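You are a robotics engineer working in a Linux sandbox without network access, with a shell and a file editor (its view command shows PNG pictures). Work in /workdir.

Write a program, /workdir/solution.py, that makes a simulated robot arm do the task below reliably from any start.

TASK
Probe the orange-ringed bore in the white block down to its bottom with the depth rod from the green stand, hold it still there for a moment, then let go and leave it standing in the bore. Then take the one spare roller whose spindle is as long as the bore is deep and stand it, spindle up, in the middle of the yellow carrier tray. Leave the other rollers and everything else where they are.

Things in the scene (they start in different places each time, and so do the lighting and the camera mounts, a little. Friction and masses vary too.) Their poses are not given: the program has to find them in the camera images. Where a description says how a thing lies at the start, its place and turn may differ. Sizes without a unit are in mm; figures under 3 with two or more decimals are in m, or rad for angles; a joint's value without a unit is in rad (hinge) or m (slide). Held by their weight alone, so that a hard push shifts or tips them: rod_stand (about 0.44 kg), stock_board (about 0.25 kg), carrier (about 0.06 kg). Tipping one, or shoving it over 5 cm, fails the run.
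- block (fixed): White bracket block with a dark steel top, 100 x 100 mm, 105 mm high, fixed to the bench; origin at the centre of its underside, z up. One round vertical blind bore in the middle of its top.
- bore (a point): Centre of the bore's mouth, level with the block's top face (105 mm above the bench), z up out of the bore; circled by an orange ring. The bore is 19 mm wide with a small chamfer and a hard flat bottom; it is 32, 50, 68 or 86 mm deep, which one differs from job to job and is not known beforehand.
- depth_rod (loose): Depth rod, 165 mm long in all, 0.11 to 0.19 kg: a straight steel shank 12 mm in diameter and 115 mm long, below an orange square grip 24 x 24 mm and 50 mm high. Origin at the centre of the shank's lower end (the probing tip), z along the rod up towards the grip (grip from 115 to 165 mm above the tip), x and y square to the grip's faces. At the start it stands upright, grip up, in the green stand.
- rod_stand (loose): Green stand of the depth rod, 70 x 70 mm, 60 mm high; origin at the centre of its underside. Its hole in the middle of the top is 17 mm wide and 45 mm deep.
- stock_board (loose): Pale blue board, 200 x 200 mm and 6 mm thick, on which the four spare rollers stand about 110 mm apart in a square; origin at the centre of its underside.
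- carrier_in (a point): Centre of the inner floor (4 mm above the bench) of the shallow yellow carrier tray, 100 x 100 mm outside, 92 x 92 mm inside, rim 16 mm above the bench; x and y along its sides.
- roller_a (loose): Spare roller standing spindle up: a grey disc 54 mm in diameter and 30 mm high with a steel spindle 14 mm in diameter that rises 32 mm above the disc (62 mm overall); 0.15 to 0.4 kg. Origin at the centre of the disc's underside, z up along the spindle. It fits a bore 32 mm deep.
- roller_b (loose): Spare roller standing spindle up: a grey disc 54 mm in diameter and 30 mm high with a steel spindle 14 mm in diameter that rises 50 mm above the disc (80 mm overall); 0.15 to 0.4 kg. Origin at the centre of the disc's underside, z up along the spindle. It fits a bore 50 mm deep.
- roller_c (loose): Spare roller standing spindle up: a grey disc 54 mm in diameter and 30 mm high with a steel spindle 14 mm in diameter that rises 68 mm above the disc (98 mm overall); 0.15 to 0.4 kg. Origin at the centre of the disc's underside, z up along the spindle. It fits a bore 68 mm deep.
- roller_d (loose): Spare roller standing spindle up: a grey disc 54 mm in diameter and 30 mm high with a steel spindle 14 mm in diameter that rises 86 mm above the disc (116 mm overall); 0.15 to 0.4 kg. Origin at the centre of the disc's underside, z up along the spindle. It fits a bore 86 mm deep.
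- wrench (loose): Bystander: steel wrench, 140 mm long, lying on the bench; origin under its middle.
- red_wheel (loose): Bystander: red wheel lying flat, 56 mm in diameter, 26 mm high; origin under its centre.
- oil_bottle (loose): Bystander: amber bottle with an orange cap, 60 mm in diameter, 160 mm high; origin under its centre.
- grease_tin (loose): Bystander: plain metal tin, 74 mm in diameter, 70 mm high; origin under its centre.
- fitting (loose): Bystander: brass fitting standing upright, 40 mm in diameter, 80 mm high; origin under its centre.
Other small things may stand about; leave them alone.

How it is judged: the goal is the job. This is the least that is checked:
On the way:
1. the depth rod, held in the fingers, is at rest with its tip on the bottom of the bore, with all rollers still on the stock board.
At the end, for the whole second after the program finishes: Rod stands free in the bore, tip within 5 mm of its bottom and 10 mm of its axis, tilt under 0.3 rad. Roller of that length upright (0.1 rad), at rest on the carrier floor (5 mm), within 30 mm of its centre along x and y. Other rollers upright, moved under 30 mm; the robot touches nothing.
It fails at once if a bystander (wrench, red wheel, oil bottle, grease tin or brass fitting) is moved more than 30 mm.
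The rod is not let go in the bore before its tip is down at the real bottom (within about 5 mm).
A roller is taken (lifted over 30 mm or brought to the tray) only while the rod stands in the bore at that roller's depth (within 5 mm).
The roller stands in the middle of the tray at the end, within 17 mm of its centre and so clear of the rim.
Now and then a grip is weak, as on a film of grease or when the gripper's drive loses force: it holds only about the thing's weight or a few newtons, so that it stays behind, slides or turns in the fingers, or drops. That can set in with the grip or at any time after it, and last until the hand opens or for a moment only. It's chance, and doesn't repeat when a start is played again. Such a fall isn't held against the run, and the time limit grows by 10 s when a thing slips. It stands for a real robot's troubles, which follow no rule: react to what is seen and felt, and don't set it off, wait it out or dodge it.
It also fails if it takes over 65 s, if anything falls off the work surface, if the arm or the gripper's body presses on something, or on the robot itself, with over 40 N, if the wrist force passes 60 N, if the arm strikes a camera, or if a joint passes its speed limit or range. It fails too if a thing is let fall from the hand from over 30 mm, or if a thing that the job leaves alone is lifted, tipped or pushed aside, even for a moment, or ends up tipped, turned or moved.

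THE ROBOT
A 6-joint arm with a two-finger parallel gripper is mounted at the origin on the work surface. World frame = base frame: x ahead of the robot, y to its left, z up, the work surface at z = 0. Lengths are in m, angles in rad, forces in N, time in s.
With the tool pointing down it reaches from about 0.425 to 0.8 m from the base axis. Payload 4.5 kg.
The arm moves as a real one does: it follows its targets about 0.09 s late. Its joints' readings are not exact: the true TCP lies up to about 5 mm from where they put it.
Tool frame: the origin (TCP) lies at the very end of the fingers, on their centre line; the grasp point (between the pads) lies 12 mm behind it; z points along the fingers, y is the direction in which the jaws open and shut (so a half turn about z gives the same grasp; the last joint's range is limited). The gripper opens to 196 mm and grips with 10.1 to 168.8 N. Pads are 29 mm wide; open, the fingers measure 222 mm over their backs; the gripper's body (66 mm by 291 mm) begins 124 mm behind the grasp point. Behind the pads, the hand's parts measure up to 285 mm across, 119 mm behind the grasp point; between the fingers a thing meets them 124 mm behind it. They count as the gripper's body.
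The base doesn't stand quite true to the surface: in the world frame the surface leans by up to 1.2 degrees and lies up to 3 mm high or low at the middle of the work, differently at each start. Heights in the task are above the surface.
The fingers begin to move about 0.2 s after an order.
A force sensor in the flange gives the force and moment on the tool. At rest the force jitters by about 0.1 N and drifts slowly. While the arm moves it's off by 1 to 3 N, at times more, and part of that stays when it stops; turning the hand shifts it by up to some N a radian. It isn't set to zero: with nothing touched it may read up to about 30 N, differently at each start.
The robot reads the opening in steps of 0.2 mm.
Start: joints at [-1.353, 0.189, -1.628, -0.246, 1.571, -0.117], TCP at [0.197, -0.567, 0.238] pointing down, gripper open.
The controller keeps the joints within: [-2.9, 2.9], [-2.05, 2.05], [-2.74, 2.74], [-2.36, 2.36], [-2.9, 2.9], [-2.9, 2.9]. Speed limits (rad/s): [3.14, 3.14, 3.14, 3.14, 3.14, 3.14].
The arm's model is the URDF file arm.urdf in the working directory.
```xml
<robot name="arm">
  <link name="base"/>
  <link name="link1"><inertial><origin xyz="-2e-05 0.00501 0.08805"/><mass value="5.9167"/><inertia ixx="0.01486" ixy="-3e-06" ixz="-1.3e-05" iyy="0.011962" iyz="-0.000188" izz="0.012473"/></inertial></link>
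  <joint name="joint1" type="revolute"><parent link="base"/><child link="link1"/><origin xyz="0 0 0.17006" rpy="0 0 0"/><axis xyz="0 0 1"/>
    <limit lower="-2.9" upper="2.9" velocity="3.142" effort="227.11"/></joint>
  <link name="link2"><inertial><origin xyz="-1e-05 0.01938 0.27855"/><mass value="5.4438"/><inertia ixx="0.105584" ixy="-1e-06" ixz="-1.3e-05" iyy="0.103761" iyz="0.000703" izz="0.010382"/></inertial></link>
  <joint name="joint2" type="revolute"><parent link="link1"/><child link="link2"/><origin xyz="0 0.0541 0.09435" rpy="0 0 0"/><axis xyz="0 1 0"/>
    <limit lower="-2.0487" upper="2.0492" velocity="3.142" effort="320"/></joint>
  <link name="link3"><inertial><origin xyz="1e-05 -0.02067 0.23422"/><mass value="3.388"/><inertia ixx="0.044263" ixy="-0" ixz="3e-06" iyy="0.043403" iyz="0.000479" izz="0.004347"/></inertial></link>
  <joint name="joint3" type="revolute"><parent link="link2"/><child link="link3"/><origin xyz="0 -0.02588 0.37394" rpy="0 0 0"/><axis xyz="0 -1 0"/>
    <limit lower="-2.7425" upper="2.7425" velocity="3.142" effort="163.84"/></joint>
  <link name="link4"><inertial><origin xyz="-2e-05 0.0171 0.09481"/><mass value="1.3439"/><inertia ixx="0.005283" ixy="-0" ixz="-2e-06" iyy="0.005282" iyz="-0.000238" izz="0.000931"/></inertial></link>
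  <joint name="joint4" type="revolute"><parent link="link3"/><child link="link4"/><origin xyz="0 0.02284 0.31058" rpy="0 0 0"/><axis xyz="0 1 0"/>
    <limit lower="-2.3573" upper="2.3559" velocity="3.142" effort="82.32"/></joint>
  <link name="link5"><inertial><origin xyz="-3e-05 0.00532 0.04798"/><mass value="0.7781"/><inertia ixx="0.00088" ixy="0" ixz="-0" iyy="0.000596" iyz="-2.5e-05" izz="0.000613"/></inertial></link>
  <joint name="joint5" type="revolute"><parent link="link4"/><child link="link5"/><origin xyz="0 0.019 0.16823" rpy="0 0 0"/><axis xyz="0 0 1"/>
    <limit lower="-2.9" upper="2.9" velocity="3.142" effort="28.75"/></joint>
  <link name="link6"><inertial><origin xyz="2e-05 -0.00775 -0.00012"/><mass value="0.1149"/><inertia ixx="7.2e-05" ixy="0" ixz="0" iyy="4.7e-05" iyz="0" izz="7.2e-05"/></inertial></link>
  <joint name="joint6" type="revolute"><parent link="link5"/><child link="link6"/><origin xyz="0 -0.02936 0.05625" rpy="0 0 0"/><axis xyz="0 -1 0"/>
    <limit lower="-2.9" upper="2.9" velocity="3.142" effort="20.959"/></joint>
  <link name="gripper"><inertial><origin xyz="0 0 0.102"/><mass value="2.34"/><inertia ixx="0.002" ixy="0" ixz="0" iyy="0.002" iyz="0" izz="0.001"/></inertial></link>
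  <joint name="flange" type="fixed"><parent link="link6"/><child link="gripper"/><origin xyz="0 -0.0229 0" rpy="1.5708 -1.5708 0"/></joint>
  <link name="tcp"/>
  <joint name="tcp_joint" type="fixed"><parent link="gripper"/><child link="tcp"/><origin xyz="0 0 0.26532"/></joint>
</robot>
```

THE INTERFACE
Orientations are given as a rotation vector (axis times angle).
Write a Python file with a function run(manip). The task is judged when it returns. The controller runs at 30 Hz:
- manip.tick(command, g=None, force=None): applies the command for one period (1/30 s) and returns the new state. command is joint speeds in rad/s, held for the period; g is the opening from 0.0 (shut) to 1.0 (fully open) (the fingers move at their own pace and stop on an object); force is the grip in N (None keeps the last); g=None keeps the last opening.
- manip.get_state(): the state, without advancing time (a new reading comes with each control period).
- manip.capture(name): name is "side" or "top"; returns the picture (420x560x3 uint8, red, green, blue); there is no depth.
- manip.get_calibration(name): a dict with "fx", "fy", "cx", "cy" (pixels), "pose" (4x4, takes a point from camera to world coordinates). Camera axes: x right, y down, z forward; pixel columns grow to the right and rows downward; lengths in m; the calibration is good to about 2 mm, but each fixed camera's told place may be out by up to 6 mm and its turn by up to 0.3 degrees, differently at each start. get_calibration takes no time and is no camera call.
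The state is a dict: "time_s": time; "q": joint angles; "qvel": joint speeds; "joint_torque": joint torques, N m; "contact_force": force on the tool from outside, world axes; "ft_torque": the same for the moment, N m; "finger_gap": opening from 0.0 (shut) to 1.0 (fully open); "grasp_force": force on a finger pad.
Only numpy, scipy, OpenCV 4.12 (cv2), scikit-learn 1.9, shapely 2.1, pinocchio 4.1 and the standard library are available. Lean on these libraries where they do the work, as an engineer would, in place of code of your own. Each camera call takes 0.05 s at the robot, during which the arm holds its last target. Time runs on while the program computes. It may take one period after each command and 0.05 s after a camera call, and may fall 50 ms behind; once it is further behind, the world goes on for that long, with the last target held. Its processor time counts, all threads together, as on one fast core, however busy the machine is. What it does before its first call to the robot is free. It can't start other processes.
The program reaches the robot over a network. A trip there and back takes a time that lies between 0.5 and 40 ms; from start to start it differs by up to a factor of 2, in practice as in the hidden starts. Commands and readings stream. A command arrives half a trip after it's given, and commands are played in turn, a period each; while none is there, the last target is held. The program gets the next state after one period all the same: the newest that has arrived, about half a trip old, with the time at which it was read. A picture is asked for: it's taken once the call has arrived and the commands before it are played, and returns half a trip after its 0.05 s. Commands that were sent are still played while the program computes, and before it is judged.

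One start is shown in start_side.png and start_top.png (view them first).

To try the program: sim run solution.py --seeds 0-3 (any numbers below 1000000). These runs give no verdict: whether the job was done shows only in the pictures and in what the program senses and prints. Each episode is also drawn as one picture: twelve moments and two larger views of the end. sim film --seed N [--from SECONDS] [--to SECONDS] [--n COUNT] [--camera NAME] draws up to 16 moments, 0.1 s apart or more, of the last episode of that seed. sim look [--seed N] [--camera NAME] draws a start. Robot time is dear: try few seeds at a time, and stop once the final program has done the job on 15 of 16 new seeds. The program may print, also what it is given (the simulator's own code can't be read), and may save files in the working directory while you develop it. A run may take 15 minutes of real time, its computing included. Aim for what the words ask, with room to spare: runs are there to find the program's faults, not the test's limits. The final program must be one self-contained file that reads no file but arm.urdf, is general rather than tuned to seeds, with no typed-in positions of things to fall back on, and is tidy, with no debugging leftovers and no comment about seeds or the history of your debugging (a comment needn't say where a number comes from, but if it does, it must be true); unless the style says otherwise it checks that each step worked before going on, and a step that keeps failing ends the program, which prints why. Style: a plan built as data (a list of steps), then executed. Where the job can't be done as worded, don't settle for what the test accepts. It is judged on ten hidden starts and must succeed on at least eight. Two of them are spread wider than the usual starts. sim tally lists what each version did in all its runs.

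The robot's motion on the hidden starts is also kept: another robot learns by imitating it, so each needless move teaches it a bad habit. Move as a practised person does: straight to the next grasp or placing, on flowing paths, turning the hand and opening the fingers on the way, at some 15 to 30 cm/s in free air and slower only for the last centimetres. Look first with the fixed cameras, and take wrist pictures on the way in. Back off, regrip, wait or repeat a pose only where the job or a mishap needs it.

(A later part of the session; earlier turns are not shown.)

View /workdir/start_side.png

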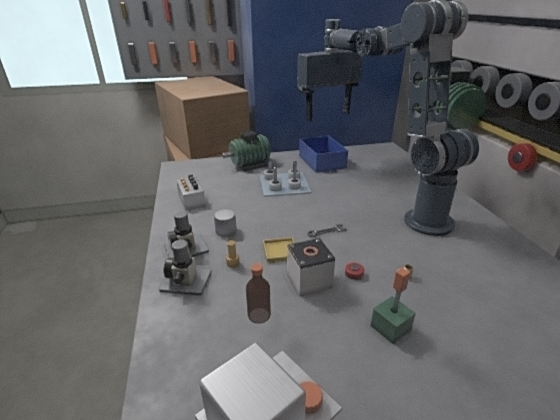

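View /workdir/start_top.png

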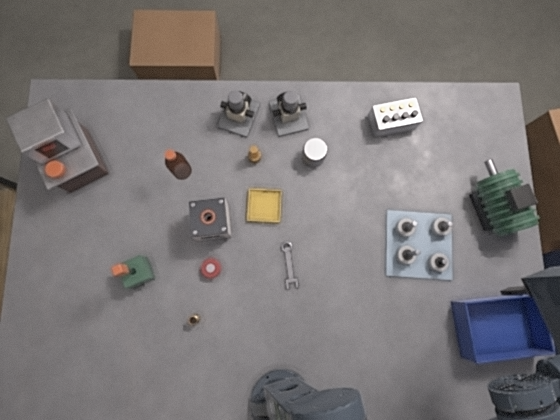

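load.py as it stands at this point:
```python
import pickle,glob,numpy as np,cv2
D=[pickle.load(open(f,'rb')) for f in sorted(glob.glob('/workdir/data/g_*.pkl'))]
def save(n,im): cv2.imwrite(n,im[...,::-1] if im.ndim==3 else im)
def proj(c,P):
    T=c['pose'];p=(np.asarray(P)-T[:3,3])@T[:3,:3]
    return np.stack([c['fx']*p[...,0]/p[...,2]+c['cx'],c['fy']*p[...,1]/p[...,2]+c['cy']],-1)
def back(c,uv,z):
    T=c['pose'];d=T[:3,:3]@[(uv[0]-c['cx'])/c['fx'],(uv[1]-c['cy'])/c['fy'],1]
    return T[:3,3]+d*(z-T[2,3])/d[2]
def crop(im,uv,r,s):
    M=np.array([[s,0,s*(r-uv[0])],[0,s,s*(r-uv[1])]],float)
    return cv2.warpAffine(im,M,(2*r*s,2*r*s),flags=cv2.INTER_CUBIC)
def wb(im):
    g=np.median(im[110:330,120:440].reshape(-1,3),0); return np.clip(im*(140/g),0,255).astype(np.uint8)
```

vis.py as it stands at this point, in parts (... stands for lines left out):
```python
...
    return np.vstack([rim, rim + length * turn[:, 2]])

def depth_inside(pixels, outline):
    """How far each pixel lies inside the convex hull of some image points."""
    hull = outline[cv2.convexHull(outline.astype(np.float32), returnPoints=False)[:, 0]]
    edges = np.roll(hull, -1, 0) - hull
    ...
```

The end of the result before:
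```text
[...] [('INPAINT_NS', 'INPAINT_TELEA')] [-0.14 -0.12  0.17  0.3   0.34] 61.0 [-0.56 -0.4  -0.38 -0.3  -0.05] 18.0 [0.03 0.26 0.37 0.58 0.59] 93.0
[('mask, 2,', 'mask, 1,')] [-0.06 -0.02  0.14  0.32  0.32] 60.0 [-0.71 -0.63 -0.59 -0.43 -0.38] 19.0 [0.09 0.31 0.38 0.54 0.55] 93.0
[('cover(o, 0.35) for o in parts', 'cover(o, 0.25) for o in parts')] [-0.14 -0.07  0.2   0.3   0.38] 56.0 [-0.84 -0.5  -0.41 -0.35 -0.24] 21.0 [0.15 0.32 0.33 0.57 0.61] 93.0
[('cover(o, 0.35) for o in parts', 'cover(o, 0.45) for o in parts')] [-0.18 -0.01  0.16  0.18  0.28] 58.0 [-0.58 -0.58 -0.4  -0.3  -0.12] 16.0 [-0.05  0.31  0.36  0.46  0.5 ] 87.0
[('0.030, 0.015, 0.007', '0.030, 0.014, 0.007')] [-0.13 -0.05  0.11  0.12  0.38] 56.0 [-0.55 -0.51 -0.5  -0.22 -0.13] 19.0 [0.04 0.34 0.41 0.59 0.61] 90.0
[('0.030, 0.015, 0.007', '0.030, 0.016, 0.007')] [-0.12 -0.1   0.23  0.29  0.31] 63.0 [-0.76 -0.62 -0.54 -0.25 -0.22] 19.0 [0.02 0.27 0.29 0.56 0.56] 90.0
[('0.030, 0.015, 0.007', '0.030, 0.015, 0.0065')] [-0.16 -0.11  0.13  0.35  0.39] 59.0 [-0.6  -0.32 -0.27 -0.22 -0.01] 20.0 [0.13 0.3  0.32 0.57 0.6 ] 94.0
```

```bash
cd /workdir; cat > solution.py <<'E'
"""Probe a bore with the depth rod, then stand the roller of that length in the tray.

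Things are found by fitting their outlines to the two fixed pictures. One Kalman filter merges those
sightings, and later ones of the hand, with the errors of the cameras, the bench and the joints.
The last millimetres of each placing are done by feel. The job itself is PLAN, at the end of the file.
"""
import itertools
import os
from collections import Counter, deque
from typing import Callable, NamedTuple

import cv2
import numpy as np
import pinocchio as pin
from scipy.optimize import least_squares
from scipy.spatial.distance import pdist
from scipy.special import expit

# ---------------------------------------------------------------- sizes (m) and settings

DEPTHS = np.array([0.032, 0.050, 0.068, 0.086])
BLOCK_TOP, RING_RADIUS, RING_HOLE = 0.105, 0.020, 0.0134
GRIP_WIDTH, GRIP_HEIGHT, SHANK_LENGTH, SHANK_RADIUS = 0.024, 0.050, 0.115, 0.006
GRIP_SIZE = np.array([GRIP_WIDTH, GRIP_WIDTH, GRIP_HEIGHT])
TIP_TO_GRIP = SHANK_LENGTH + GRIP_HEIGHT / 2
STAND_WIDTH, STAND_TOP, STAND_FLOOR = 0.070, 0.060, 0.015
BOARD_TOP, ROLLER_PITCH = 0.006, 0.110
DISC_RADIUS, DISC_HEIGHT, HUB_RADIUS, SPINDLE_RADIUS = 0.027, 0.030, 0.015, 0.007
TRAY_WIDTH, TRAY_FLOOR, TRAY_RIM = 0.100, 0.004, 0.016
CLUTTER_TOP = 0.080                      # the tallest bystander that may stand between board and tray

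FULL_OPENING, PAD_WIDTH, FINGER_THICKNESS = 0.196, 0.029, 0.013
BODY_HALF = np.array([0.033, 0.146])
JOINT_LIMITS = np.array([2.9, 2.05, 2.74, 2.36, 2.9, 2.9])
JOINT_SPEED, NEAREST_REACH = 2.4, 0.46
PERIOD = 1 / 30

TRAVEL, VERTICAL, CLOSING_IN, FEELING = 0.28, 0.18, 0.10, 0.02   # m/s
TURN_RATE = 1.2                                                  # rad/s
ROD_OPENING, ROLLER_OPENING, GRIP_FORCE = 0.060, 0.048, 20.0
ROD_BITE, SPINDLE_BITE = 0.035, 0.028    # how far the fingers reach down over the grip and the spindle
TOUCH_FORCE, BUMP_FORCE = 3.5, 12.0
ATTEMPTS = 3

UP = np.array([0.0, 0.0, 1.0])


class Setback(Exception):
    """A step did not have the effect it should."""


# ---------------------------------------------------------------- shapes and their pictures

CORNERS = np.array(list(itertools.product((-0.5, 0.5), repeat=3)))
CIRCLE = np.array([[np.cos(a), np.sin(a), 0.0] for a in np.arange(16) * np.pi / 8])
LEVEL = np.eye(3)


def unit(vector):
    return vector / np.linalg.norm(vector)


def about_z(angle):
    return pin.exp3(angle * UP)


def frame(z, y):
    """The axes with this z and, as nearly as can be, this y."""
    x = unit(np.cross(y, z))
    return np.column_stack([x, np.cross(unit(z), x), unit(z)])


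def box(centre, turn, size):
    return centre + (CORNERS * size) @ turn.T


def facing_sides(centre, turn, size, eye):
    corners, side = box(centre, turn, size), np.sign((eye - centre) @ turn + 1e-12)
    return [corners[CORNERS[:, k] * side[k] > 0] for k in range(3)]


def disc(centre, radius, turn=LEVEL):
    return centre + radius * CIRCLE @ turn.T


def cylinder(base, radius, length, turn=LEVEL):
    rim = disc(base, radius, turn)
    return np.vstack([rim, rim + length * turn[:, 2]])


class Camera:
    def __init__(self, calibration, error=np.zeros(6)):
        self.focal = np.array([calibration["fx"], calibration["fy"]])
        self.centre = np.array([calibration["cx"], calibration["cy"]])
        pose = np.asarray(calibration["pose"])
        self.place = pose[:3, 3] + error[:3]
        self.turn = pin.exp3(error[3:]) @ pose[:3, :3]

    def project(self, points):
        local = (points - self.place) @ self.turn
        return local[..., :2] / local[..., 2:] * self.focal + self.centre

    def at_height(self, pixels, z):
        flat = (np.asarray(pixels, float) - self.centre) / self.focal
        rays = np.concatenate([flat, np.ones_like(flat[..., :1])], -1) @ self.turn.T
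        return self.place + rays * (z - self.place[2]) / rays[..., 2:]

    def distance(self, point):
        return np.linalg.norm(point - self.place)


def depth_inside(pixels, outline):
    """How far each pixel lies inside the convex hull of some image points."""
    hull = outline[cv2.convexHull(outline.astype(np.float32), returnPoints=False)[:, 0]]
    edges = np.roll(hull, -1, 0) - hull
    normals = edges[:, ::-1] * (-1, 1) / (np.linalg.norm(edges, axis=1)[:, None] + 1e-9)
    return (normals @ pixels.T - np.sum(normals * hull, 1)[:, None]).min(0)


class Patch:
    """The pixels in and near some outlines, to be explained as a sum of evenly coloured layers."""

    def __init__(self, image, outlines, margin, hidden=()):
        points, size = np.vstack(outlines), np.array(image.shape[1::-1])
        low = np.clip(points.min(0) - margin, 0, size).astype(int)
        high = np.clip(points.max(0) + margin + 1, 0, size).astype(int)
        pixels = np.mgrid[low[0]:high[0], low[1]:high[1]].reshape(2, -1).T
        keep = np.max([depth_inside(pixels, outline) for outline in outlines], 0) > -margin
        for outline in hidden:
            keep &= depth_inside(pixels, outline) < -1.5
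        if keep.sum() < 12:
            raise Setback("the thing to be measured is out of sight")
        self.pixels = pixels[keep]
        self.values = self.sample(image)

    def sample(self, image):
        return np.atleast_3d(image)[self.pixels[:, 1], self.pixels[:, 0]].astype(float)

    def cover(self, outline, blur=0.33):
        return expit(depth_inside(self.pixels, outline) / blur)

    def misfit(self, layers, known=0.0):
        """What is left over when the layers are given their best colours."""
        basis, values = np.column_stack(layers), self.values - known
        colours = np.linalg.solve(basis.T @ basis + 1e-3 * np.eye(len(layers)), basis.T @ values)
        return values - basis @ colours

    def explained(self, misfit):
        return 1 - misfit.var(0).sum() / (self.values.var(0).sum() + 1e-9)


def stack(covers):
    """The share of each pixel that shows the background, then each layer from back to front."""
    clear, shown = 1.0, []
    for cover in covers[::-1]:
        shown.append(clear * cover)
        clear = clear * (1 - cover)
    return [clear] + shown[::-1]


def refine(misfit, start):
    """Robust least squares in a few unknowns measured in pixels: their values and uncertainties."""
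    start = np.asarray(start, float)
    fit = least_squares(lambda x: misfit(start + x - 1).ravel(), np.ones(len(start)), diff_step=0.01,
                        loss="soft_l1", f_scale=8.0, xtol=5e-3, ftol=1e-3, max_nfev=12)
    spread = np.diag(np.linalg.inv(fit.jac.T @ fit.jac + 1e-6 * np.eye(len(start))))
    return start + fit.x - 1, np.sqrt(0.3 ** 2 + 18 * spread * fit.cost / len(fit.fun))


def shifts_within(reach, step=1.0):
    return np.array(list(itertools.product(np.arange(-reach, reach + 0.01, step), repeat=2)))


def values_at(image, pixels, shifts):
    """The image at some pixels (columns) for each of some shifts (rows)."""
    return cv2.remap(image, (pixels + shifts[:, None]).astype(np.float32), None, cv2.INTER_LINEAR)


def painted_out(image, outlines, margin):
    mask = np.zeros(image.shape[:2], np.uint8)
    columns, rows = Patch(image, outlines, margin).pixels.T
    mask[rows, columns] = 1
    dimmed = np.clip(image * 0.7, 0, 255).astype(np.uint8)
    return np.where(mask[..., None], cv2.inpaint(dimmed, mask, 2, cv2.INPAINT_NS) / np.float32(0.7), image)


# ---------------------------------------------------------------- finding things

def colour_gains(image, camera):
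    """Gains that make the bench a standard grey."""
    bench = np.array(list(itertools.product(np.linspace(0.25, 0.75, 20), np.linspace(-0.5, 0.5, 30), [0])))
    return 140 / np.median(values_at(image, camera.project(bench), np.zeros((1, 2)))[0], 0)


def log_light(image):
    return np.log(cv2.cvtColor(image, cv2.COLOR_RGB2GRAY) + 10)


def warmth(image):
    return 3 * image[..., 0] - 2 * image[..., 1]


def orangeness(image):
    red, green, blue = np.moveaxis(image, -1, 0)
    return np.clip(np.minimum(red - blue, 4 * np.minimum(green - blue, red - green)), 0, None)


def greenness(image):
    return image[..., 1] - np.maximum(image[..., 0], image[..., 2])


def blobs(mask, least):
    count, labels, stats, _ = cv2.connectedComponentsWithStats(mask.astype(np.uint8))
    return [np.argwhere(labels == k)[:, ::-1] for k in range(1, count) if stats[k, cv2.CC_STAT_AREA] >= least]


def in_reach(point):
    return point[0] > 0.1 and 0.3 < np.hypot(point[0], point[1]) < 0.85


class PlanView:
    """The workspace at one height, as if seen from straight above."""
    PITCH = 0.003

    def __init__(self, image, camera, z):
        xs, ys = np.arange(0.2, 0.86, self.PITCH), np.arange(-0.7, 0.7, self.PITCH)
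        self.places = np.stack(np.broadcast_arrays(xs[:, None], ys, z), -1)
        self.values = cv2.remap(image, camera.project(self.places).astype(np.float32), None,
                                cv2.INTER_LINEAR, borderMode=cv2.BORDER_REPLICATE)

    def around(self, radius):
        """For each place, the values at eight points on a circle round it."""
        return np.array([cv2.warpAffine(self.values, np.column_stack([np.eye(2), shift]),
                                        self.values.shape[::-1], borderMode=cv2.BORDER_REPLICATE)
                         for shift in CIRCLE[::2, :2] * radius / self.PITCH])

    def peaks(self, score, count):
        score, found = score.copy(), []
        for _ in range(count):
            _, value, _, at = cv2.minMaxLoc(score)
            found.append((value, self.places[at[::-1]]))
            cv2.circle(score, at, 15, -1e3, -1)
        return found


def fit_ring(image, camera, centre, reach, hidden=()):
    """The pixel at the centre of the orange ring, and how well a ring explains the picture there."""
    outer, inner, plate = (camera.project(disc(centre, r)) for r in (RING_RADIUS, RING_HOLE, 0.032))
    shifts, warm = shifts_within(reach), warmth(image)
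    hole, ring, outside = (values_at(warm, camera.project(disc(centre, r)), shifts)
                           for r in (0.005, (RING_RADIUS + RING_HOLE) / 2, 0.028))
    shift = shifts[np.argmax(np.minimum(np.median(ring - outside, 1), np.median(ring - hole, 1)))]
    patch = Patch(image, [plate + shift], 0.1, hidden)

    def misfit(s):
        return patch.misfit(stack([patch.cover(outer + s), patch.cover(inner + s)]))

    shift, _ = refine(misfit, shift)
    return camera.project(centre) + shift, patch.explained(misfit(shift))


def find_bore(image, camera):
    plan = PlanView(warmth(image), camera, BLOCK_TOP)
    redness = PlanView(image[..., 0] - image[..., 1], camera, BLOCK_TOP)
    middle = (RING_RADIUS + RING_HOLE) / 2
    contrast = plan.around(middle).min(0) - np.maximum(plan.around(0.028).max(0), plan.values)
    red_all_round = (redness.around(middle) - redness.around(0.032)).min(0)
    (score, centre), = plan.peaks(np.minimum(contrast, 4 * red_all_round), 1)
    pixel, quality = fit_ring(image, camera, centre, 1)
    if score < 15 or quality < 0.5:
        raise Setback("the orange ring is not to be seen")
    return pixel


def find_tray(image, camera):
    hue, saturation, _ = cv2.split(cv2.cvtColor(image, cv2.COLOR_RGB2HSV))
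    squares = []
    for least in (0.3, 0.2, 0.4, 0.12):
        for pixels in blobs((hue > 28) & (hue < 75) & (saturation > least), 300):
            hull = cv2.convexHull(pixels.astype(np.float32))[:, 0]
            flat = camera.at_height(hull, TRAY_RIM)[:, :2].astype(np.float32)
            centre, size, _ = cv2.minAreaRect(flat)
            if in_reach(centre):
                error = np.abs(np.array(size) / TRAY_WIDTH - 1).max() + 1 - cv2.contourArea(flat) / np.prod(size)
                squares.append((error, centre))
    if not squares or min(squares)[0] > 0.3:
        raise Setback("the yellow tray is not to be seen")
    return camera.project(np.array([*min(squares)[1], TRAY_RIM]))


def find_grip_in_stand(images, cameras):
    """The rough centre of the orange thing that has a green one below it."""
    found = []
    for pixels in blobs(orangeness(images["top"]) > 40, 20):
        centre = cameras["top"].at_height(pixels.mean(0), STAND_FLOOR + TIP_TO_GRIP)
        if in_reach(centre) and len(pixels) < 300:
            stand = cylinder(centre * (1, 1, 0), STAND_WIDTH / 2, STAND_TOP)
            green = sum(np.mean(greenness(Patch(images[name], [camera.project(stand)], 0.1).values) > 6)
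                        for name, camera in cameras.items())
            found.append((green, tuple(centre)))
    if not found or max(found)[0] < 0.3:
        raise Setback("the depth rod is not to be seen in its stand")
    return np.array(max(found)[1])


def fit_grip(images, cameras, centre, turn, reach):
    """The pixel at the centre of the free grip in each picture, its spin, and the quality of the fit."""
    patches, start = {}, []
    for name, camera in cameras.items():
        orange, shifts = orangeness(images[name]), shifts_within(reach)
        body = cylinder(centre - turn[:, 2] * GRIP_HEIGHT / 2, 0.6 * GRIP_WIDTH, GRIP_HEIGHT, turn)
        outline = camera.project(body)
        inside = values_at(np.minimum(orange, 90), Patch(orange, [outline], 0.1).pixels, shifts)
        shift = shifts[np.argmax(inside.mean(1))]
        patches[name] = Patch(orange, [outline + shift], 3.5)
        start += list(shift)

    def misfit(x):
        spun, rest = turn @ about_z(x[-1] / 10), []
        for (name, camera), shift in zip(cameras.items(), np.reshape(x[:-1], (-1, 2))):
            patch = patches[name]
            whole = patch.cover(camera.project(box(centre, spun, GRIP_SIZE)) + shift, 0.55)
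            sides = np.array([patch.cover(camera.project(side) + shift, 0.55)
                              for side in facing_sides(centre, spun, GRIP_SIZE, camera.place)])
            rest.append(patch.misfit([1 - whole, *(sides * whole / (sides.sum(0) + 1e-9))]))
        return np.vstack(rest)

    x, _ = refine(misfit, [*start, 0])
    x[-1] = min(np.linspace(0, 5 * np.pi, 10, endpoint=False), key=lambda a: np.sum(misfit([*x[:-1], a]) ** 2))
    x, _ = refine(misfit, x)
    contrast = sum(patch.values.var() * len(patch.values) for patch in patches.values())
    pixels = {name: camera.project(centre) + shift
              for (name, camera), shift in zip(cameras.items(), x[:-1].reshape(-1, 2))}
    return pixels, x[-1] / 10, 1 - np.sum(misfit(x) ** 2) / (contrast + 1e3)


def hub_contrast(image, camera, z):
    """A plan view, and how much each place in it looks like a dark hub on a light disc."""
    plan = PlanView(log_light(image), camera, z)
    return plan, np.sort(plan.around(0.021), 0)[2] - np.sort(plan.around(0.009), 0)[4]


def find_rollers(image, camera):
    """The rough centres of the four discs' tops: hubs in a square, with blue about them."""
    z = BOARD_TOP + DISC_HEIGHT
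    plan, contrast = hub_contrast(image, camera, z)
    blue = PlanView(image[..., 2] - image[..., 0], camera, z)
    on_board = (blue.around(0.038).mean(0) - blue.around(0.020).mean(0)) / 8
    square = ROLLER_PITCH * np.sqrt([1, 1, 1, 1, 2, 2])

    def merit(group):
        scores, hubs = zip(*group)
        return min(scores) + np.mean(scores) - 10 * np.abs(np.sort(pdist(hubs)) - square).max()

    group = max(itertools.combinations(plan.peaks(np.minimum(contrast, on_board), 9), 4), key=merit)
    if merit(group) < 0.2:
        raise Setback("the four rollers are not to be seen")
    return [hub for _, hub in group]


def roller_outlines(camera, hub, length):
    shapes = (cylinder(hub, DISC_RADIUS, -DISC_HEIGHT), disc(hub, DISC_RADIUS), disc(hub, HUB_RADIUS),
              cylinder(hub, SPINDLE_RADIUS, length), disc(hub + length * UP, SPINDLE_RADIUS))
    return [camera.project(shape) for shape in shapes]


def fit_hubs(image, camera, hubs, reach):
    """The pixel at the centre of each disc's top."""
    shifts, light = shifts_within(reach), log_light(image)
    dark, bright = (values_at(light, np.vstack([camera.project(disc(hub, r)) for hub in hubs]), shifts).mean(1)
                    for r in (0.009, 0.023))
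    common, pixels = shifts[np.argmax(bright - dark)], []
    for hub in hubs:
        outlines = roller_outlines(camera, hub, DEPTHS[0])[:4]
        spindle = camera.project(cylinder(hub + 0.022 * UP, SPINDLE_RADIUS / 2, 0.05))
        patch = Patch(image, [outlines[1] + common], 1.5, [spindle + common])
        shift, _ = refine(lambda s: patch.misfit(stack([patch.cover(o + s) for o in outlines])), common)
        pixels.append(camera.project(hub) + shift)
    return pixels


ORDERS = np.array(list(itertools.permutations(range(len(DEPTHS)))))


def spindle_costs(image, camera, hubs, pixels):
    """How badly each way of dealing the four lengths to the four rollers explains a picture."""
    far_to_near = sorted(range(len(hubs)), key=lambda k: -camera.distance(hubs[k]))
    outlines = [[[outline + pixel - camera.project(hub) for outline in roller_outlines(camera, hub, length)]
                 for length in DEPTHS] for hub, pixel in zip(hubs, pixels)]
    longest = [roller[-1][3] for roller in outlines]
    patch = Patch(image, longest, 1.5)
    behind = patch.sample(painted_out(image, longest, 0.5))
    covers = [[[patch.cover(outline, 0.3) for outline in parts] for parts in roller] for roller in outlines]
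    shading = []                         # the steel mirrors the dark hub at its foot, and is round
    for k in far_to_near:
        axis = camera.project(hubs[k] + 0.05 * UP) - camera.project(hubs[k])
        along = np.clip((patch.pixels - pixels[k]) @ axis / (axis @ axis), 0, None)
        across = np.clip((patch.pixels - pixels[k]) @ unit(axis[::-1] * (1, -1)) / 2, -1, 1)
        shading.append([np.exp(-2 * along), across, across ** 2])
    costs = []
    for order in ORDERS:
        clear, *shown = stack([cover for k in far_to_near for cover in covers[k][order[k]]])
        parts = np.reshape(shown, (len(hubs), 5, -1))
        shared = [*parts.sum(0), *(parts[:, 3:4] * shading).sum(0)]
        rest = patch.misfit(shared + [0.01 * part for part in shown], clear[:, None] * behind)
        costs.append(np.log1p(np.mean(rest ** 2, 1) / 16).sum())
    return np.array(costs)


def finger_outlines(camera, hand, gap):
    """The ends of the two fingers, the far one first."""
    size = np.array([PAD_WIDTH, FINGER_THICKNESS, 0.06])
    centres = [hand.act(np.array([0, side * (gap + FINGER_THICKNESS) / 2, -size[2] / 2])) for side in (-1, 1)]
    return [camera.project(box(centre, hand.rotation, size))
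            for centre in sorted(centres, key=camera.distance, reverse=True)]


def fit_fingers(image, backdrop, camera, hand, gap):
    """The pixel at the TCP of the empty hand, and its uncertainty."""
    fingers = finger_outlines(camera, hand, gap)
    ends = camera.project(box(hand.act(-0.015 * UP), hand.rotation, (PAD_WIDTH, gap + 2 * FINGER_THICKNESS, 0.03)))
    shifts = shifts_within(7)
    darkened = log_light(backdrop) - log_light(image)
    inside = Patch(image, fingers, 0.1).pixels
    below = Patch(image, [ends], 3, fingers).pixels
    shift = shifts[np.argmax(values_at(darkened, inside, shifts).mean(1) - values_at(darkened, below, shifts).mean(1))]
    patch = Patch(image, [ends + shift], 3.5)
    behind = patch.sample(backdrop)

    def misfit(s):
        clear, *shown = stack([patch.cover(finger + s) for finger in fingers])
        return patch.misfit([clear, *shown], clear[:, None] * behind)

    shift, spread = refine(misfit, shift)
    return camera.project(hand.translation) + shift, spread


def slide_of_grip(image, camera, centre, turn, slides, hidden=()):
    """By which of some distances along its axis the grip has moved, and how orange it is there."""
    outline = camera.project(box(centre, turn, GRIP_SIZE))
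    shifts = camera.project(centre + np.outer(slides, turn[:, 2])) - camera.project(centre)
    patch = Patch(image, [outline + shift for shift in shifts[[0, -1]]] + [outline], 3, hidden)
    orange = np.minimum(orangeness(patch.values), 70)
    covers = np.array([patch.cover(outline + shift, 0.55) for shift in shifts])
    best = np.argmax(covers @ (orange - 25))
    return slides[best], covers[best] @ orange / (covers[best].sum() + 10)


def fit_held_rod(image, backdrop, camera, hand, gap, centre, turn, with_tip):
    """Pixels and uncertainties of the TCP, the grip's centre and, if it is in the open, the rod's tip."""
    far, near = finger_outlines(camera, hand, gap)
    sides = [camera.project(side) for side in facing_sides(centre, turn, GRIP_SIZE, camera.place)]
    grip = camera.project(box(centre, turn, GRIP_SIZE))
    tip = centre - TIP_TO_GRIP * turn[:, 2]
    length = SHANK_LENGTH if with_tip else 0.02
    foot, neck = np.split(camera.project(cylinder(tip + (SHANK_LENGTH - length) * turn[:, 2], SHANK_RADIUS, length, turn)), 2)
    ends = camera.project(box(hand.act(-0.015 * UP), hand.rotation, (PAD_WIDTH, gap + 2 * FINGER_THICKNESS, 0.03)))
    patch = Patch(image, [ends, grip] + [np.vstack([foot, neck])] * with_tip, 4)
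    behind = patch.sample(backdrop)
    height = patch.pixels[:, 1] - patch.pixels[:, 1].mean()

    def misfit(x):
        at_hand, at_grip, at_tip = x[:2], x[2:4], x[-2:]
        shank = np.vstack([foot + at_tip, neck + at_grip])
        clear, back, steel, orange, front = stack([patch.cover(far + at_hand), patch.cover(shank),
                                                   patch.cover(grip + at_grip), patch.cover(near + at_hand)])
        shares = np.array([patch.cover(side + at_grip) for side in sides])
        layers = [clear, back, front, steel, steel * height / 20, *(orange * shares / (shares.sum(0) + 1e-9))]
        return patch.misfit(layers, clear[:, None] * behind)

    x = np.zeros(4)
    if with_tip:
        swings = [np.array([0, 0, 0, 0, swing, 0]) for swing in np.arange(-4.5, 4.6, 1.5)]
        x = min(swings, key=lambda x: np.abs(misfit(x)).sum())
    x, spread = refine(misfit, x)
    points = np.array([hand.translation, centre, tip][:len(x) // 2])
    return camera.project(points) + x.reshape(-1, 2), spread.reshape(-1, 2)


# ---------------------------------------------------------------- what is known of the scene

class Survey:
    """A Kalman filter over everything that is not known exactly. `x` maps names to estimates."""

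    def __init__(self, calibrations):
        self.calibrations = calibrations
        self.slices, self.mean, self.covariance = {}, np.zeros(0), np.zeros((0, 0))
        for name in calibrations:
            self.assume(name, np.zeros(6), [0.0035] * 3 + [0.0025] * 3)
        self.assume("bench", np.zeros(3), [0.002, 0.01, 0.01])
        self.assume("joints", np.zeros(6), 0.002)

    def assume(self, name, value, spread):
        """Add a quantity, or start it afresh."""
        if name not in self.slices:
            self.slices[name] = slice(len(self.mean), len(self.mean) + len(value))
            self.mean = np.pad(self.mean, (0, len(value)))
            self.covariance = np.pad(self.covariance, (0, len(value)))
        part = self.slices[name]
        self.mean[part] = value
        self.covariance[part] = self.covariance[:, part] = 0
        self.covariance[part, part] = np.diag(np.square(spread) * np.ones(len(value)))

    def __getitem__(self, name):
        return self.mean[self.slices[name]]

    def observe(self, predict, seen, spread):
        """Take in a measurement of predict(); one that is far too unlikely is passed over."""
        expected, slopes = np.ravel(predict()), []
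        for k in range(len(self.mean)):
            self.mean[k] += 1e-5
            slopes.append((np.ravel(predict()) - expected) / 1e-5)
            self.mean[k] -= 1e-5
        slopes, surprise = np.array(slopes).T, np.ravel(seen) - expected
        noise = np.diag(np.square(np.ravel(spread)) * np.ones(len(surprise)))
        weight = np.linalg.inv(slopes @ self.covariance @ slopes.T + noise)
        if surprise @ weight @ surprise > 30:
            return False
        gain = self.covariance @ slopes.T @ weight
        self.mean += gain @ surprise
        self.covariance -= gain @ slopes @ self.covariance
        return True

    def sight(self, camera, locate, pixel, spread=0.35):
        return self.observe(lambda: self.camera(camera).project(locate()), pixel, spread)

    def add(self, name, height, pixel):
        """Enter a thing from the top camera's pixel of a point at some height above its foot."""
        self.assume(name, self.camera("top").at_height(pixel, height)[:2], 0.05)
        self.sight("top", lambda: self.point(name, height), pixel)

    def camera(self, name):
        return Camera(self.calibrations[name], self[name])

    @property
    def up(self):
        _, slope_x, slope_y = self["bench"]
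        return unit(np.array([-slope_x, -slope_y, 1.0]))

    def above(self, place, height):
        level, slope_x, slope_y = self["bench"]
        x, y = place[:2]
        return np.array([x, y, level + slope_x * (x - 0.55) + slope_y * y]) + height * self.up

    def point(self, name, height):
        return self.above(self[name], height)

    def height_of(self, point):
        return (point - self.above(point, 0)) @ self.up

    def pointing_down(self, heading):
        """The hand's turn when it is square to the bench with its jaws along a heading."""
        return frame(-self.up, about_z(heading)[:, 0])


# ---------------------------------------------------------------- moving

class Leg(NamedTuple):
    """A move of the TCP. The next one sets in when this one has `blend` metres left to go."""
    place: np.ndarray
    speed: float
    turn: np.ndarray = None
    blend: float = 0.0


def progress(distance, speed):
    """The share of a move that is done after each period, with smooth ramps at both ends."""
    ramp = np.hanning(round(min(0.15 + 1.6 * speed, 0.15 + 1.8 * np.sqrt(distance)) / PERIOD) + 2)[1:-1]
    done = np.cumsum(np.convolve(np.ones(max(1, round(distance / speed / PERIOD))), ramp))
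    return done / done[-1]


def trajectory(start, legs):
    """The TCP's pose in each period along overlapping legs, bowed out where they pass close to the base."""
    place, turn, first, timed = start.translation, start.rotation, 0, []
    for leg in legs:
        step, spin = leg.place - place, np.zeros(3) if leg.turn is None else pin.log3(leg.turn @ turn.T)
        middle = (place + step / 2) * (1, 1, 0)
        nearest = min(NEAREST_REACH, np.hypot(*place[:2]), np.hypot(*leg.place[:2]))
        bow = unit(middle) * max(0.0, nearest - np.linalg.norm(middle))
        length = np.linalg.norm(step)
        done = progress(max(length, np.linalg.norm(spin) / TURN_RATE * leg.speed), leg.speed)
        timed.append((first, done, step, bow, spin))
        first += 1 + np.argmax((1 - done) * length <= leg.blend + 1e-9)
        place, turn = leg.place, pin.exp3(spin) @ turn
    for tick in range(max(first + len(done) for first, done, *_ in timed)):
        place, turn = start.translation.copy(), start.rotation
        for first, done, step, bow, spin in timed:
            if tick >= first:
                share = done[min(tick - first, len(done) - 1)]
                place += share * step + 4 * share * (1 - share) * bow
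                turn = pin.exp3(share * spin) @ turn
        yield pin.SE3(turn, place)


class Arm:
    def __init__(self, model, manip, survey):
        self.model, self.data, self.tcp = model, model.createData(), model.getFrameId("tcp")
        self.manip, self.survey = manip, survey
        self.state = manip.get_state()
        self.target = np.array(self.state["q"])
        self.speeds = np.zeros(6)
        self.opening = FULL_OPENING
        self.holding = None              # the width of the thing in the fingers
        self.forces = deque([self.state["contact_force"]], maxlen=4)
        self.tare()

    @property
    def gap(self):
        return self.state["finger_gap"] * FULL_OPENING

    @property
    def force(self):
        return np.mean(list(self.forces)[-2:], 0) - self.zero

    def tare(self):
        self.zero = np.mean(self.forces, 0)

    def pose(self, q=None):
        """The TCP's true pose, as far as it is known, for some joint readings or the present ones."""
        q = self.state["q"] if q is None else q
        pin.forwardKinematics(self.model, self.data, q + self.survey["joints"])
        return pin.updateFramePlacement(self.model, self.data, self.tcp).copy()

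    def solve(self, goal, q, rounds=3):
        for _ in range(rounds):
            now = self.pose(q)
            error = np.r_[goal.translation - now.translation, pin.log3(goal.rotation @ now.rotation.T)]
            jacobian = pin.computeFrameJacobian(self.model, self.data, q, self.tcp, pin.LOCAL_WORLD_ALIGNED)
            q = q + jacobian.T @ np.linalg.solve(jacobian @ jacobian.T + 1e-5 * np.eye(6), error)
        return q

    def joints_after(self, legs):
        """Where the joints would end up after some legs; None if they would pass a limit on the way."""
        q = self.target
        poses = list(trajectory(self.pose(q), legs))
        for goal in poses[::4] + poses[-1:]:
            q = self.solve(goal, q, 2)
            if np.any(np.abs(q) > JOINT_LIMITS - 0.1) or not self.pose(q).isApprox(goal, 5e-3):
                return None
        return q

    def tick(self, speeds=np.zeros(6)):
        self.speeds = speeds / max(1.0, np.abs(speeds).max() / JOINT_SPEED)
        self.target = self.target + self.speeds * PERIOD
        self.state = self.manip.tick(self.speeds, self.opening / FULL_OPENING, GRIP_FORCE)
        self.forces.append(self.state["contact_force"])

    def wait(self, seconds):
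        for _ in range(round(seconds / PERIOD)):
            self.tick()

    def brake(self):
        for speeds in np.outer(np.linspace(0.8, 0, 5), self.speeds):
            self.tick(speeds)

    def settle(self):
        """Let the arm catch up with its target, and take up the small offset that stays."""
        self.wait(0.2)
        self.target = np.array(self.state["q"])

    def check_hold(self):
        if self.holding and self.gap < self.holding - 0.005:
            self.holding = None
            self.brake()
            raise Setback("it slipped out of the fingers")

    def move(self, legs, stop=None, yielding=False):
        """Follow the legs. True if stop() ended the move. A yielding hand gives way to sideways force."""
        given = np.zeros(3)
        for goal in trajectory(self.pose(self.target), legs):
            if yielding:
                push = self.force * (1, 1, 0)
                size = np.linalg.norm(push) + 1e-9
                given += push / size * np.clip(0.003 * (size - 2.5), 0, 0.015) * PERIOD
            q = self.solve(pin.SE3(goal.rotation, goal.translation + given), self.target)
            if np.any(np.abs(q) > JOINT_LIMITS - 0.02):
                self.brake()
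                raise Setback("the place is out of the arm's reach")
            self.tick((q - self.target) / PERIOD)
            self.check_hold()
            if stop and stop():
                self.tick((self.state["q"] - self.target) / PERIOD)
                return True
        return False

    def grasp(self, width):
        self.opening, last = 0.0, np.inf
        for _ in range(round(1.5 / PERIOD)):
            self.tick()
            if self.gap < 1.5 * width + 0.002 and last - self.gap < 0.0003:
                break
            last = self.gap
        self.wait(0.1)
        if not width - 0.004 < self.gap < 1.45 * width:
            raise Setback(f"the fingers closed to {self.gap * 1000:.0f} mm, not on the thing")
        self.holding = width

    def release(self, opening):
        self.holding, self.opening = None, opening
        for _ in range(round(1.5 / PERIOD)):
            self.tick()
            if self.gap > opening - 0.012:
                return
        raise Setback("the fingers do not open")
E
cat > job.txt <<'E'


# ---------------------------------------------------------------- the steps of the job

class Job:
    def __init__(self, model, manip):
        self.manip = manip
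        self.survey = Survey({name: manip.get_calibration(name) for name in ("top", "side")})
        self.arm = Arm(model, manip, self.survey)
        self.gains, self.first_pictures, self.hub_pixels = {}, {}, {}
        self.backdrop = None             # the side picture without hand and rod
        self.rod_turn = None             # axes of the rod where it waits to be grasped
        self.rod_in_hand = None          # its axes in the tool frame, as grasped
        self.depth = None                # index into DEPTHS
        self.roller, self.roller_floor = None, BOARD_TOP
        self.length_costs = None
        self.departure = []              # legs that free the hand, to be flown at the start of the next move

    # -- seeing

    def picture(self, name, frames=1):
        image = np.mean([self.manip.capture(name) for _ in range(frames)], 0, dtype=np.float32)
        if name not in self.gains:
            self.gains[name] = colour_gains(image, self.survey.camera(name))
        return image * self.gains[name]

    def cameras(self):
        return {name: self.survey.camera(name) for name in ("top", "side")}

    def look_over_bench(self):
        survey = self.survey
        images = self.first_pictures = {name: self.picture(name, 3) for name in ("top", "side")}
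        cameras = self.cameras()

        height = STAND_FLOOR + TIP_TO_GRIP
        pixels, spin, quality = fit_grip(images, cameras, find_grip_in_stand(images, cameras), LEVEL, 10)
        if quality < 0.6:
            raise Setback("the rod's grip is not clearly seen")
        survey.add("stand", height, pixels["top"])
        survey.sight("side", lambda: survey.point("stand", height), pixels["side"])
        side = survey.camera("side")
        grip = side.project(box(survey.point("stand", height), about_z(spin), GRIP_SIZE))
        shank = side.project(cylinder(survey.point("stand", STAND_TOP), SHANK_RADIUS, height - STAND_TOP))
        self.backdrop = painted_out(images["side"], [grip, shank], 2)

        survey.add("bore", BLOCK_TOP, find_bore(images["top"], cameras["top"]))
        try:
            pixel, quality = fit_ring(images["side"], survey.camera("side"), survey.point("bore", BLOCK_TOP), 5, [grip])
            if quality > 0.55:
                survey.sight("side", lambda: survey.point("bore", BLOCK_TOP), pixel, 0.3 if quality > 0.7 else 0.8)
        except Setback:
            print("The grip hides the ring from the side camera; the top camera alone places the bore.")

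        height = BOARD_TOP + DISC_HEIGHT
        hubs = find_rollers(images["top"], cameras["top"])
        self.hub_pixels["top"] = fit_hubs(images["top"], cameras["top"], hubs, 0)
        for k, pixel in enumerate(self.hub_pixels["top"]):
            survey.add(("roller", k), height, pixel)
        self.hub_pixels["side"] = fit_hubs(images["side"], survey.camera("side"), self.hubs(), 8)
        for k, pixel in enumerate(self.hub_pixels["side"]):
            survey.sight("side", lambda: survey.point(("roller", k), height), pixel, 0.6)

        survey.add("tray", TRAY_RIM, find_tray(images["top"], cameras["top"]))
        survey.assume("rod", np.zeros(3), 0.0005)
        self.rod_turn = frame(survey.up, about_z(spin)[:, 1])
        self.rod_site = lambda: survey.point("stand", STAND_FLOOR + TIP_TO_GRIP) + survey["rod"]

    def hubs(self):
        return [self.survey.point(("roller", k), BOARD_TOP + DISC_HEIGHT) for k in range(len(DEPTHS))]

    def sight_fingers(self):
        arm, image = self.arm, self.picture("side")
        pixel, spread = fit_fingers(image, self.backdrop, self.survey.camera("side"), arm.pose(), arm.gap)
        self.survey.sight("side", lambda: arm.pose().translation, pixel, spread)

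    def held_rod(self, hand=None):
        """The held rod's pose, with its origin at the grip's centre."""
        held = self.survey["held"]
        return (hand or self.arm.pose()) * pin.SE3(self.rod_in_hand @ pin.exp3(np.r_[held[3:], 0]), held[:3])

    def tip(self):
        return self.held_rod().act(-TIP_TO_GRIP * UP)

    def tip_depth(self):
        return BLOCK_TOP - self.survey.height_of(self.tip())

    def sight_held_rod(self, with_tip):
        """Measure how the rod sits in the fingers, which shows whether it has slid."""
        arm, survey, image = self.arm, self.survey, self.picture("side", 2)
        camera, hand, rod = survey.camera("side"), arm.pose(), self.held_rod()
        near_finger = finger_outlines(camera, hand, arm.gap)[1]
        slide, orange = slide_of_grip(image, camera, rod.translation, rod.rotation,
                                      np.arange(-0.040, 0.070, 0.002), [near_finger])
        if orange < 20:
            raise Setback("the rod is not to be seen in the fingers")
        if abs(slide) > 0.005:
            print(f"The rod has slid by {slide * 1000:.0f} mm in the fingers.")
            self.loosen_held_rod(slide)
            rod = self.held_rod()
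        pixels, spread = fit_held_rod(image, self.backdrop, camera, hand, arm.gap, rod.translation, rod.rotation, with_tip)

        def points():
            return np.array([arm.pose().translation, self.held_rod().translation, self.tip()][:len(pixels)])

        if not survey.sight("side", points, pixels, spread):
            self.loosen_held_rod(0.0)
            survey.sight("side", points, pixels, spread)

    def loosen_held_rod(self, slide):
        held = self.survey["held"] + np.r_[slide * self.rod_in_hand[:, 2], 0, 0]
        self.survey.assume("held", held, [0.002, 0.0003, 0.004, 0.01, 0.04])

    # -- the rod

    def depart(self):
        legs, self.departure = self.departure, []
        return legs

    def grasp_rod(self):
        arm, survey = self.arm, self.survey
        sight_line = self.rod_site() - survey.camera("side").place
        turns = [frame(-self.rod_turn[:, 2], self.rod_turn @ about_z(k * np.pi / 2)[:, 1]) for k in range(4)]
        turns = sorted(turns, key=lambda turn: abs(turn[:, 1] @ sight_line))[:2]   # jaws across the line of sight

        def tcp(bite):
            return self.rod_site() + (GRIP_HEIGHT / 2 - bite) * self.rod_turn[:, 2]

        arm.opening = ROD_OPENING
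        arm.move(self.easiest([self.departure + [Leg(tcp(-0.025), TRAVEL, turn)] for turn in turns]))
        self.depart()
        arm.settle()
        self.sight_fingers()
        self.reach_in([Leg(tcp(-0.005), CLOSING_IN, blend=0.012), Leg(tcp(ROD_BITE), CLOSING_IN)])
        arm.grasp(GRIP_WIDTH)
        self.note_rod_grasp(0.0025)

    def easiest(self, routes):
        """The route within the joints' limits that turns the last joint least."""
        ends = [(self.arm.joints_after(route), route) for route in routes]
        ends = [(abs(q[5] - self.arm.target[5]), k, route) for k, (q, route) in enumerate(ends) if q is not None]
        if not ends:
            raise Setback("the place is out of the arm's reach")
        return min(ends)[2]

    def reach_in(self, legs):
        self.arm.tare()
        if self.arm.move(legs, stop=lambda: self.arm.force[2] > BUMP_FORCE):
            raise Setback("the fingers bumped into something")

    def note_rod_grasp(self, play):
        """The pads centre and square the grip between them, and leave it as it stood in the other directions."""
        arm, survey = self.arm, self.survey
        arm.target = np.array(arm.state["q"])
        hand = arm.pose()
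        self.rod_in_hand = frame(hand.rotation.T @ self.rod_turn[:, 2] * (1, 0, 1), np.array([0.0, 1.0, 0.0]))
        survey.assume("held", np.r_[hand.actInv(self.rod_site()) * (1, 0, 1), 0, 0], [0.02, 0.0003, 0.02, 0.004, 0.01])
        survey.observe(lambda: arm.pose().actInv(self.rod_site()) - survey["held"][:3], np.zeros(3), [0.0005, 2 * play, 0.001])

    def over_bore(self, height, aside=np.zeros(3)):
        """The hand's place and turn that hold the rod square to the block, its tip this high over the mouth."""
        hand = self.arm.pose(self.arm.target)
        rod = self.held_rod(hand)
        righting = pin.exp3(np.cross(rod.rotation[:, 2], self.survey.up))
        centre = self.survey.point("bore", BLOCK_TOP + height + TIP_TO_GRIP) + aside
        return centre + righting @ (hand.translation - rod.translation), righting @ hand.rotation

    def carry_rod(self):
        """Lift and carry so high that the tip clears stand and block even if the grip slides to the fingertips."""
        arm, survey = self.arm, self.survey
        place, turn = self.over_bore(ROD_BITE + 0.003)
        lift = max(0.0, ROD_BITE + 0.003 + self.tip_depth())
        arm.move([Leg(arm.pose().translation + lift * survey.up, VERTICAL, blend=0.025), Leg(place, TRAVEL, turn)])
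        arm.settle()
        self.sight_held_rod(with_tip=True)

    def probe_bore(self):
        """Feel for the bottom. Where the tip lands on the rim instead, try the places round about."""
        arm, survey = self.arm, self.survey
        sight_line = unit((survey.point("bore", 0) - survey.camera("side").place) * (1, 1, 0))
        across = np.cross(sight_line, UP)
        tries = [(0, 0), (5, 0), (-5, 0), (-2, 5), (2, -5), (-4, -5), (4, 5), (10, 0), (-10, 0),
                 (-8, 5), (9, 5), (8, -5), (-9, -5), (-15, 0), (15, 0)]
        arm.tare()
        for along, sideways in tries:
            aside = (along * sight_line + sideways * across) / 1000
            entry, turn = self.over_bore(0.004, aside)
            legs = [Leg(entry, CLOSING_IN, turn, blend=0.002),
                    Leg(self.over_bore(-DEPTHS[-1] - 0.008, aside)[0], FEELING)]
            if self.tip_depth() > -0.003:
                legs.insert(0, Leg(arm.pose().translation + (self.tip_depth() + 0.004) * survey.up, CLOSING_IN, blend=0.001))
            self.feel_down(legs, lambda: self.tip_depth() > -0.006, yielding=True)
            if self.tip_depth() > DEPTHS[0] / 2:
                return
            print("The tip came down on the rim of the bore.")
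        raise Setback("the tip does not find the bore")

    def feel_down(self, legs, close, yielding=False):
        """Move until the held thing is felt to bear on something; a light touch counts once close() holds."""
        arm = self.arm
        return arm.move(legs, lambda: arm.force[2] > (TOUCH_FORCE if close() else BUMP_FORCE), yielding)

    def read_depth(self):
        """Hold the rod still on the bottom, and read the depth from where its grip is seen to be."""
        arm, survey = self.arm, self.survey
        arm.wait(0.4)
        self.sight_held_rod(with_tip=False)
        if self.length_costs is None:
            self.length_costs = sum(spindle_costs(self.first_pictures[name], camera, self.hubs(), self.hub_pixels[name])
                                    for name, camera in self.cameras().items())
        arm.wait(0.6)
        arm.check_hold()
        depth = self.tip_depth()
        self.depth = np.argmin(np.abs(DEPTHS - depth))
        if abs(depth - DEPTHS[self.depth]) > 0.005:
            raise Setback(f"the rod has stopped {depth * 1000:.0f} mm deep, where no bottom can be")
        print(f"The rod stops {depth * 1000:.1f} mm deep: the bore is {DEPTHS[self.depth] * 1000:.0f} mm.")
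        survey.observe(lambda: self.tip() - survey.point("bore", BLOCK_TOP - DEPTHS[self.depth]),
                       np.zeros(3), [0.0025, 0.0025, 0.001])

    def leave_rod(self):
        arm = self.arm
        hand = arm.pose()
        arm.release(ROLLER_OPENING)
        top = self.held_rod().act(GRIP_HEIGHT / 2 * UP)
        clear = hand.rotation[:, 2] @ (hand.translation - top) + 0.035
        self.departure = [Leg(hand.translation - clear * hand.rotation[:, 2], VERTICAL, blend=0.02)]

    # -- the roller

    def choose_roller(self):
        """Go by the pictures; where they leave a doubt, feel how tall the likeliest spindle is."""
        for _ in DEPTHS:
            costs = np.array([self.length_costs[ORDERS[:, k] == self.depth].min() for k in range(len(DEPTHS))])
            best, next_best = np.argsort(costs)[:2]
            self.roller = ("roller", best)
            print("margin", costs[next_best] - costs[best])
            if costs[next_best] - costs[best] > 20:
                return
            print("The pictures leave the spindle's length in doubt; feeling for it.")
            self.length_costs = self.length_costs + 1e3 * (ORDERS[:, best] != self.feel_spindle())
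        raise Setback("no roller of that length can be made out")

    def feel_spindle(self):
        arm, survey = self.arm, self.survey

        def over(length):
            return survey.point(self.roller, BOARD_TOP + DISC_HEIGHT + length)

        self.approach_roller([Leg(over(DEPTHS[-1] + 0.010), CLOSING_IN)], 0.0)
        arm.settle()
        arm.tare()
        if not self.feel_down([Leg(over(DEPTHS[0] - 0.010), FEELING)], lambda: True):
            raise Setback("there is no spindle under the fingers")
        arm.wait(0.15)
        place = arm.pose().translation
        self.departure = [Leg(over(DEPTHS[-1] + 0.030), VERTICAL, blend=0.01)]
        return np.argmin(np.abs(BOARD_TOP + DISC_HEIGHT + DEPTHS - survey.height_of(place)))

    def approach_roller(self, descent, opening):
        """Fly in over all spindles, with the hand turned so that its body stays clear of the standing rod."""
        arm, survey = self.arm, self.survey
        jaws = arm.pose(arm.target).rotation[:, 1]
        heading = np.arctan2(jaws[1], jaws[0])
        over = survey.point(self.roller, BOARD_TOP + DISC_HEIGHT + DEPTHS[-1] + 0.035)
        tray = survey.point("tray", BOARD_TOP + DISC_HEIGHT + DEPTHS[-1])

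        def clearance(turn):
            offsets = np.array([survey.point("bore", 0) - place for place in (over, tray)]) @ turn[:, :2]
            return np.linalg.norm(np.maximum(np.abs(offsets) - BODY_HALF, 0), axis=1).min()

        for change in sorted(np.arange(-12, 13) * np.pi / 12, key=abs):
            turn = survey.pointing_down(heading + change)
            route = self.departure + [Leg(over, TRAVEL, turn, blend=0.03)] + descent
            if clearance(turn) > 0.05 and arm.joints_after(route + [Leg(tray, TRAVEL)]) is not None:
                break
        else:
            raise Setback("the roller is out of the arm's reach")
        self.depart()
        low = survey.height_of(over) - 0.01

        def bumped():
            height = survey.height_of(arm.pose().translation)
            if np.linalg.norm(arm.pose().translation - over) < 0.15:
                arm.opening = opening
            if height > low:
                arm.tare()
            return arm.force[2] > BUMP_FORCE

        if arm.move(route, stop=bumped):
            raise Setback("the fingers bumped into something")

    def grasp_height(self):
        """The height of the TCP above the underside of the roller."""
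        length = DEPTHS[self.depth]
        return DISC_HEIGHT + max(length - SPINDLE_BITE, 0.009)

    def rod_stands(self, depth=None):
        """The index of the depth at which the free rod is seen to stand in the bore, or None."""
        survey = self.survey
        heights = BLOCK_TOP + TIP_TO_GRIP - DEPTHS
        slide, orange = slide_of_grip(self.picture("side"), survey.camera("side"), survey.point("bore", heights[1]),
                                      LEVEL, np.arange(-0.046, 0.030, 0.002))
        off = np.abs(heights - heights[1] - slide)
        print("stands", slide, orange, off.min())
        return np.argmin(off) if orange > 20 and off.min() < 0.008 else None

    def grasp_roller(self):
        place = self.survey.point(self.roller, self.roller_floor + self.grasp_height())
        self.approach_roller([Leg(place, 0.15)], ROLLER_OPENING)
        self.arm.grasp(2 * SPINDLE_RADIUS)
        if self.rod_stands() != self.depth:
            raise Setback("the rod does not stand in the bore at the depth that was read")

    def carry_roller(self):
        """Lift the roller over whatever may be in the way, and lower it until the tray bears it."""
        arm, survey = self.arm, self.survey
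        start, end = survey[self.roller], survey["tray"]
        way = np.linspace(start, end, 50)
        tops = [BOARD_TOP + DISC_HEIGHT + DEPTHS[length]
                for k, length in enumerate(ORDERS[np.argmin(self.length_costs)]) if ("roller", k) != self.roller
                and np.linalg.norm(way - survey["roller", k], axis=1).min() < 2 * DISC_RADIUS + 0.01]
        height = max(tops + [CLUTTER_TOP]) + SPINDLE_BITE + self.grasp_height()
        landing = TRAY_FLOOR + self.grasp_height()
        place = arm.pose(arm.target).translation
        aside = place - survey.point(self.roller, survey.height_of(place))
        legs = [Leg(survey.point(self.roller, height) + aside, VERTICAL, blend=0.02),
                Leg(survey.point("tray", height), TRAVEL, blend=0.02),
                Leg(survey.point("tray", landing + 0.010), 0.15, blend=0.002),
                Leg(survey.point("tray", landing - 0.012), FEELING)]

        def close():
            above = survey.height_of(arm.pose().translation) - landing
            if above > height - landing - 0.005:
                arm.tare()
            return above < 0.009 and np.linalg.norm(arm.pose().translation[:2] - end) < 0.02

        arm.tare()
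        self.feel_down(legs, close)
        arm.wait(0.15)
        place = arm.pose().translation
        print("landing", survey.height_of(place) - landing)
        if np.linalg.norm(place - survey.point("tray", survey.height_of(place))) > 0.01:
            raise Setback("the roller ran into something on the way")

    def leave_roller(self):
        arm = self.arm
        arm.release(ROLLER_OPENING)
        arm.move([Leg(arm.pose().translation + (SPINDLE_BITE + 0.04) * self.survey.up, VERTICAL)])


class Step(NamedTuple):
    name: str
    action: Callable


PLAN = [
    Step("look over the bench", Job.look_over_bench),
    Step("grasp the rod", Job.grasp_rod),
    Step("carry the rod", Job.carry_rod),
    Step("probe", Job.probe_bore),
    Step("read", Job.read_depth),
    Step("leave rod", Job.leave_rod),
    Step("choose", Job.choose_roller),
    Step("grasp roller", Job.grasp_roller),
    Step("carry roller", Job.carry_roller),
    Step("leave roller", Job.leave_roller),
]


def run(manip):
    cv2.setNumThreads(1)
    job = Job(pin.buildModelFromUrdf("arm.urdf"), manip)
    for step in PLAN:
        try:
            step.action(job)
        except Setback as e:
            print(step.name, e)
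            job.arm.wait(0.5); job.picture("side"); job.picture("top")
            return
E
cp solution.py base.txt; cat base.txt job.txt > solution.py
cat > off.py <<'E'
from load import D
import solution as S, numpy as np, time, pinocchio as pin
np.set_printoptions(precision=1,suppress=True,linewidth=200)
class M:
    def __init__(s,d): s.d=d;s.k=0
    def get_calibration(s,n): return s.d[n+'_cal']
    def get_state(s): return s.d['state']
    def capture(s,n): s.k+=1;return s.d[n][s.k%3]
ob=S.Survey.observe
def obs(self,p,seen,sp):
    r=ob(self,p,seen,sp); res.append(np.abs(np.ravel(p())-np.ravel(seen)).max() if r else -9); return r
S.Survey.observe=obs
for i,d in enumerate(D):
    res=[];j=S.Job(pin.buildModelFromUrdf('arm.urdf'),M(d));t=time.process_time()
    try: j.look_over_bench()
    except S.Setback as e: print(i,e);continue
    t=time.process_time()-t
    c=sum(S.spindle_costs(j.first_pictures[n],cam,j.hubs(),j.hub_pixels[n]) for n,cam in j.cameras().items())
    s=j.survey
    print(i,np.array(res)[[1,3,8,9,10,11]] if len(res)==13 else res,s['bench']*1000,s['top']*1000,s['side']*1000,s['bore']*1000,s['tray']*1000,round(np.sort(c)[1]-c.min()),'%.2f'%t)
E
OMP_NUM_THREADS=1 python off.py
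```

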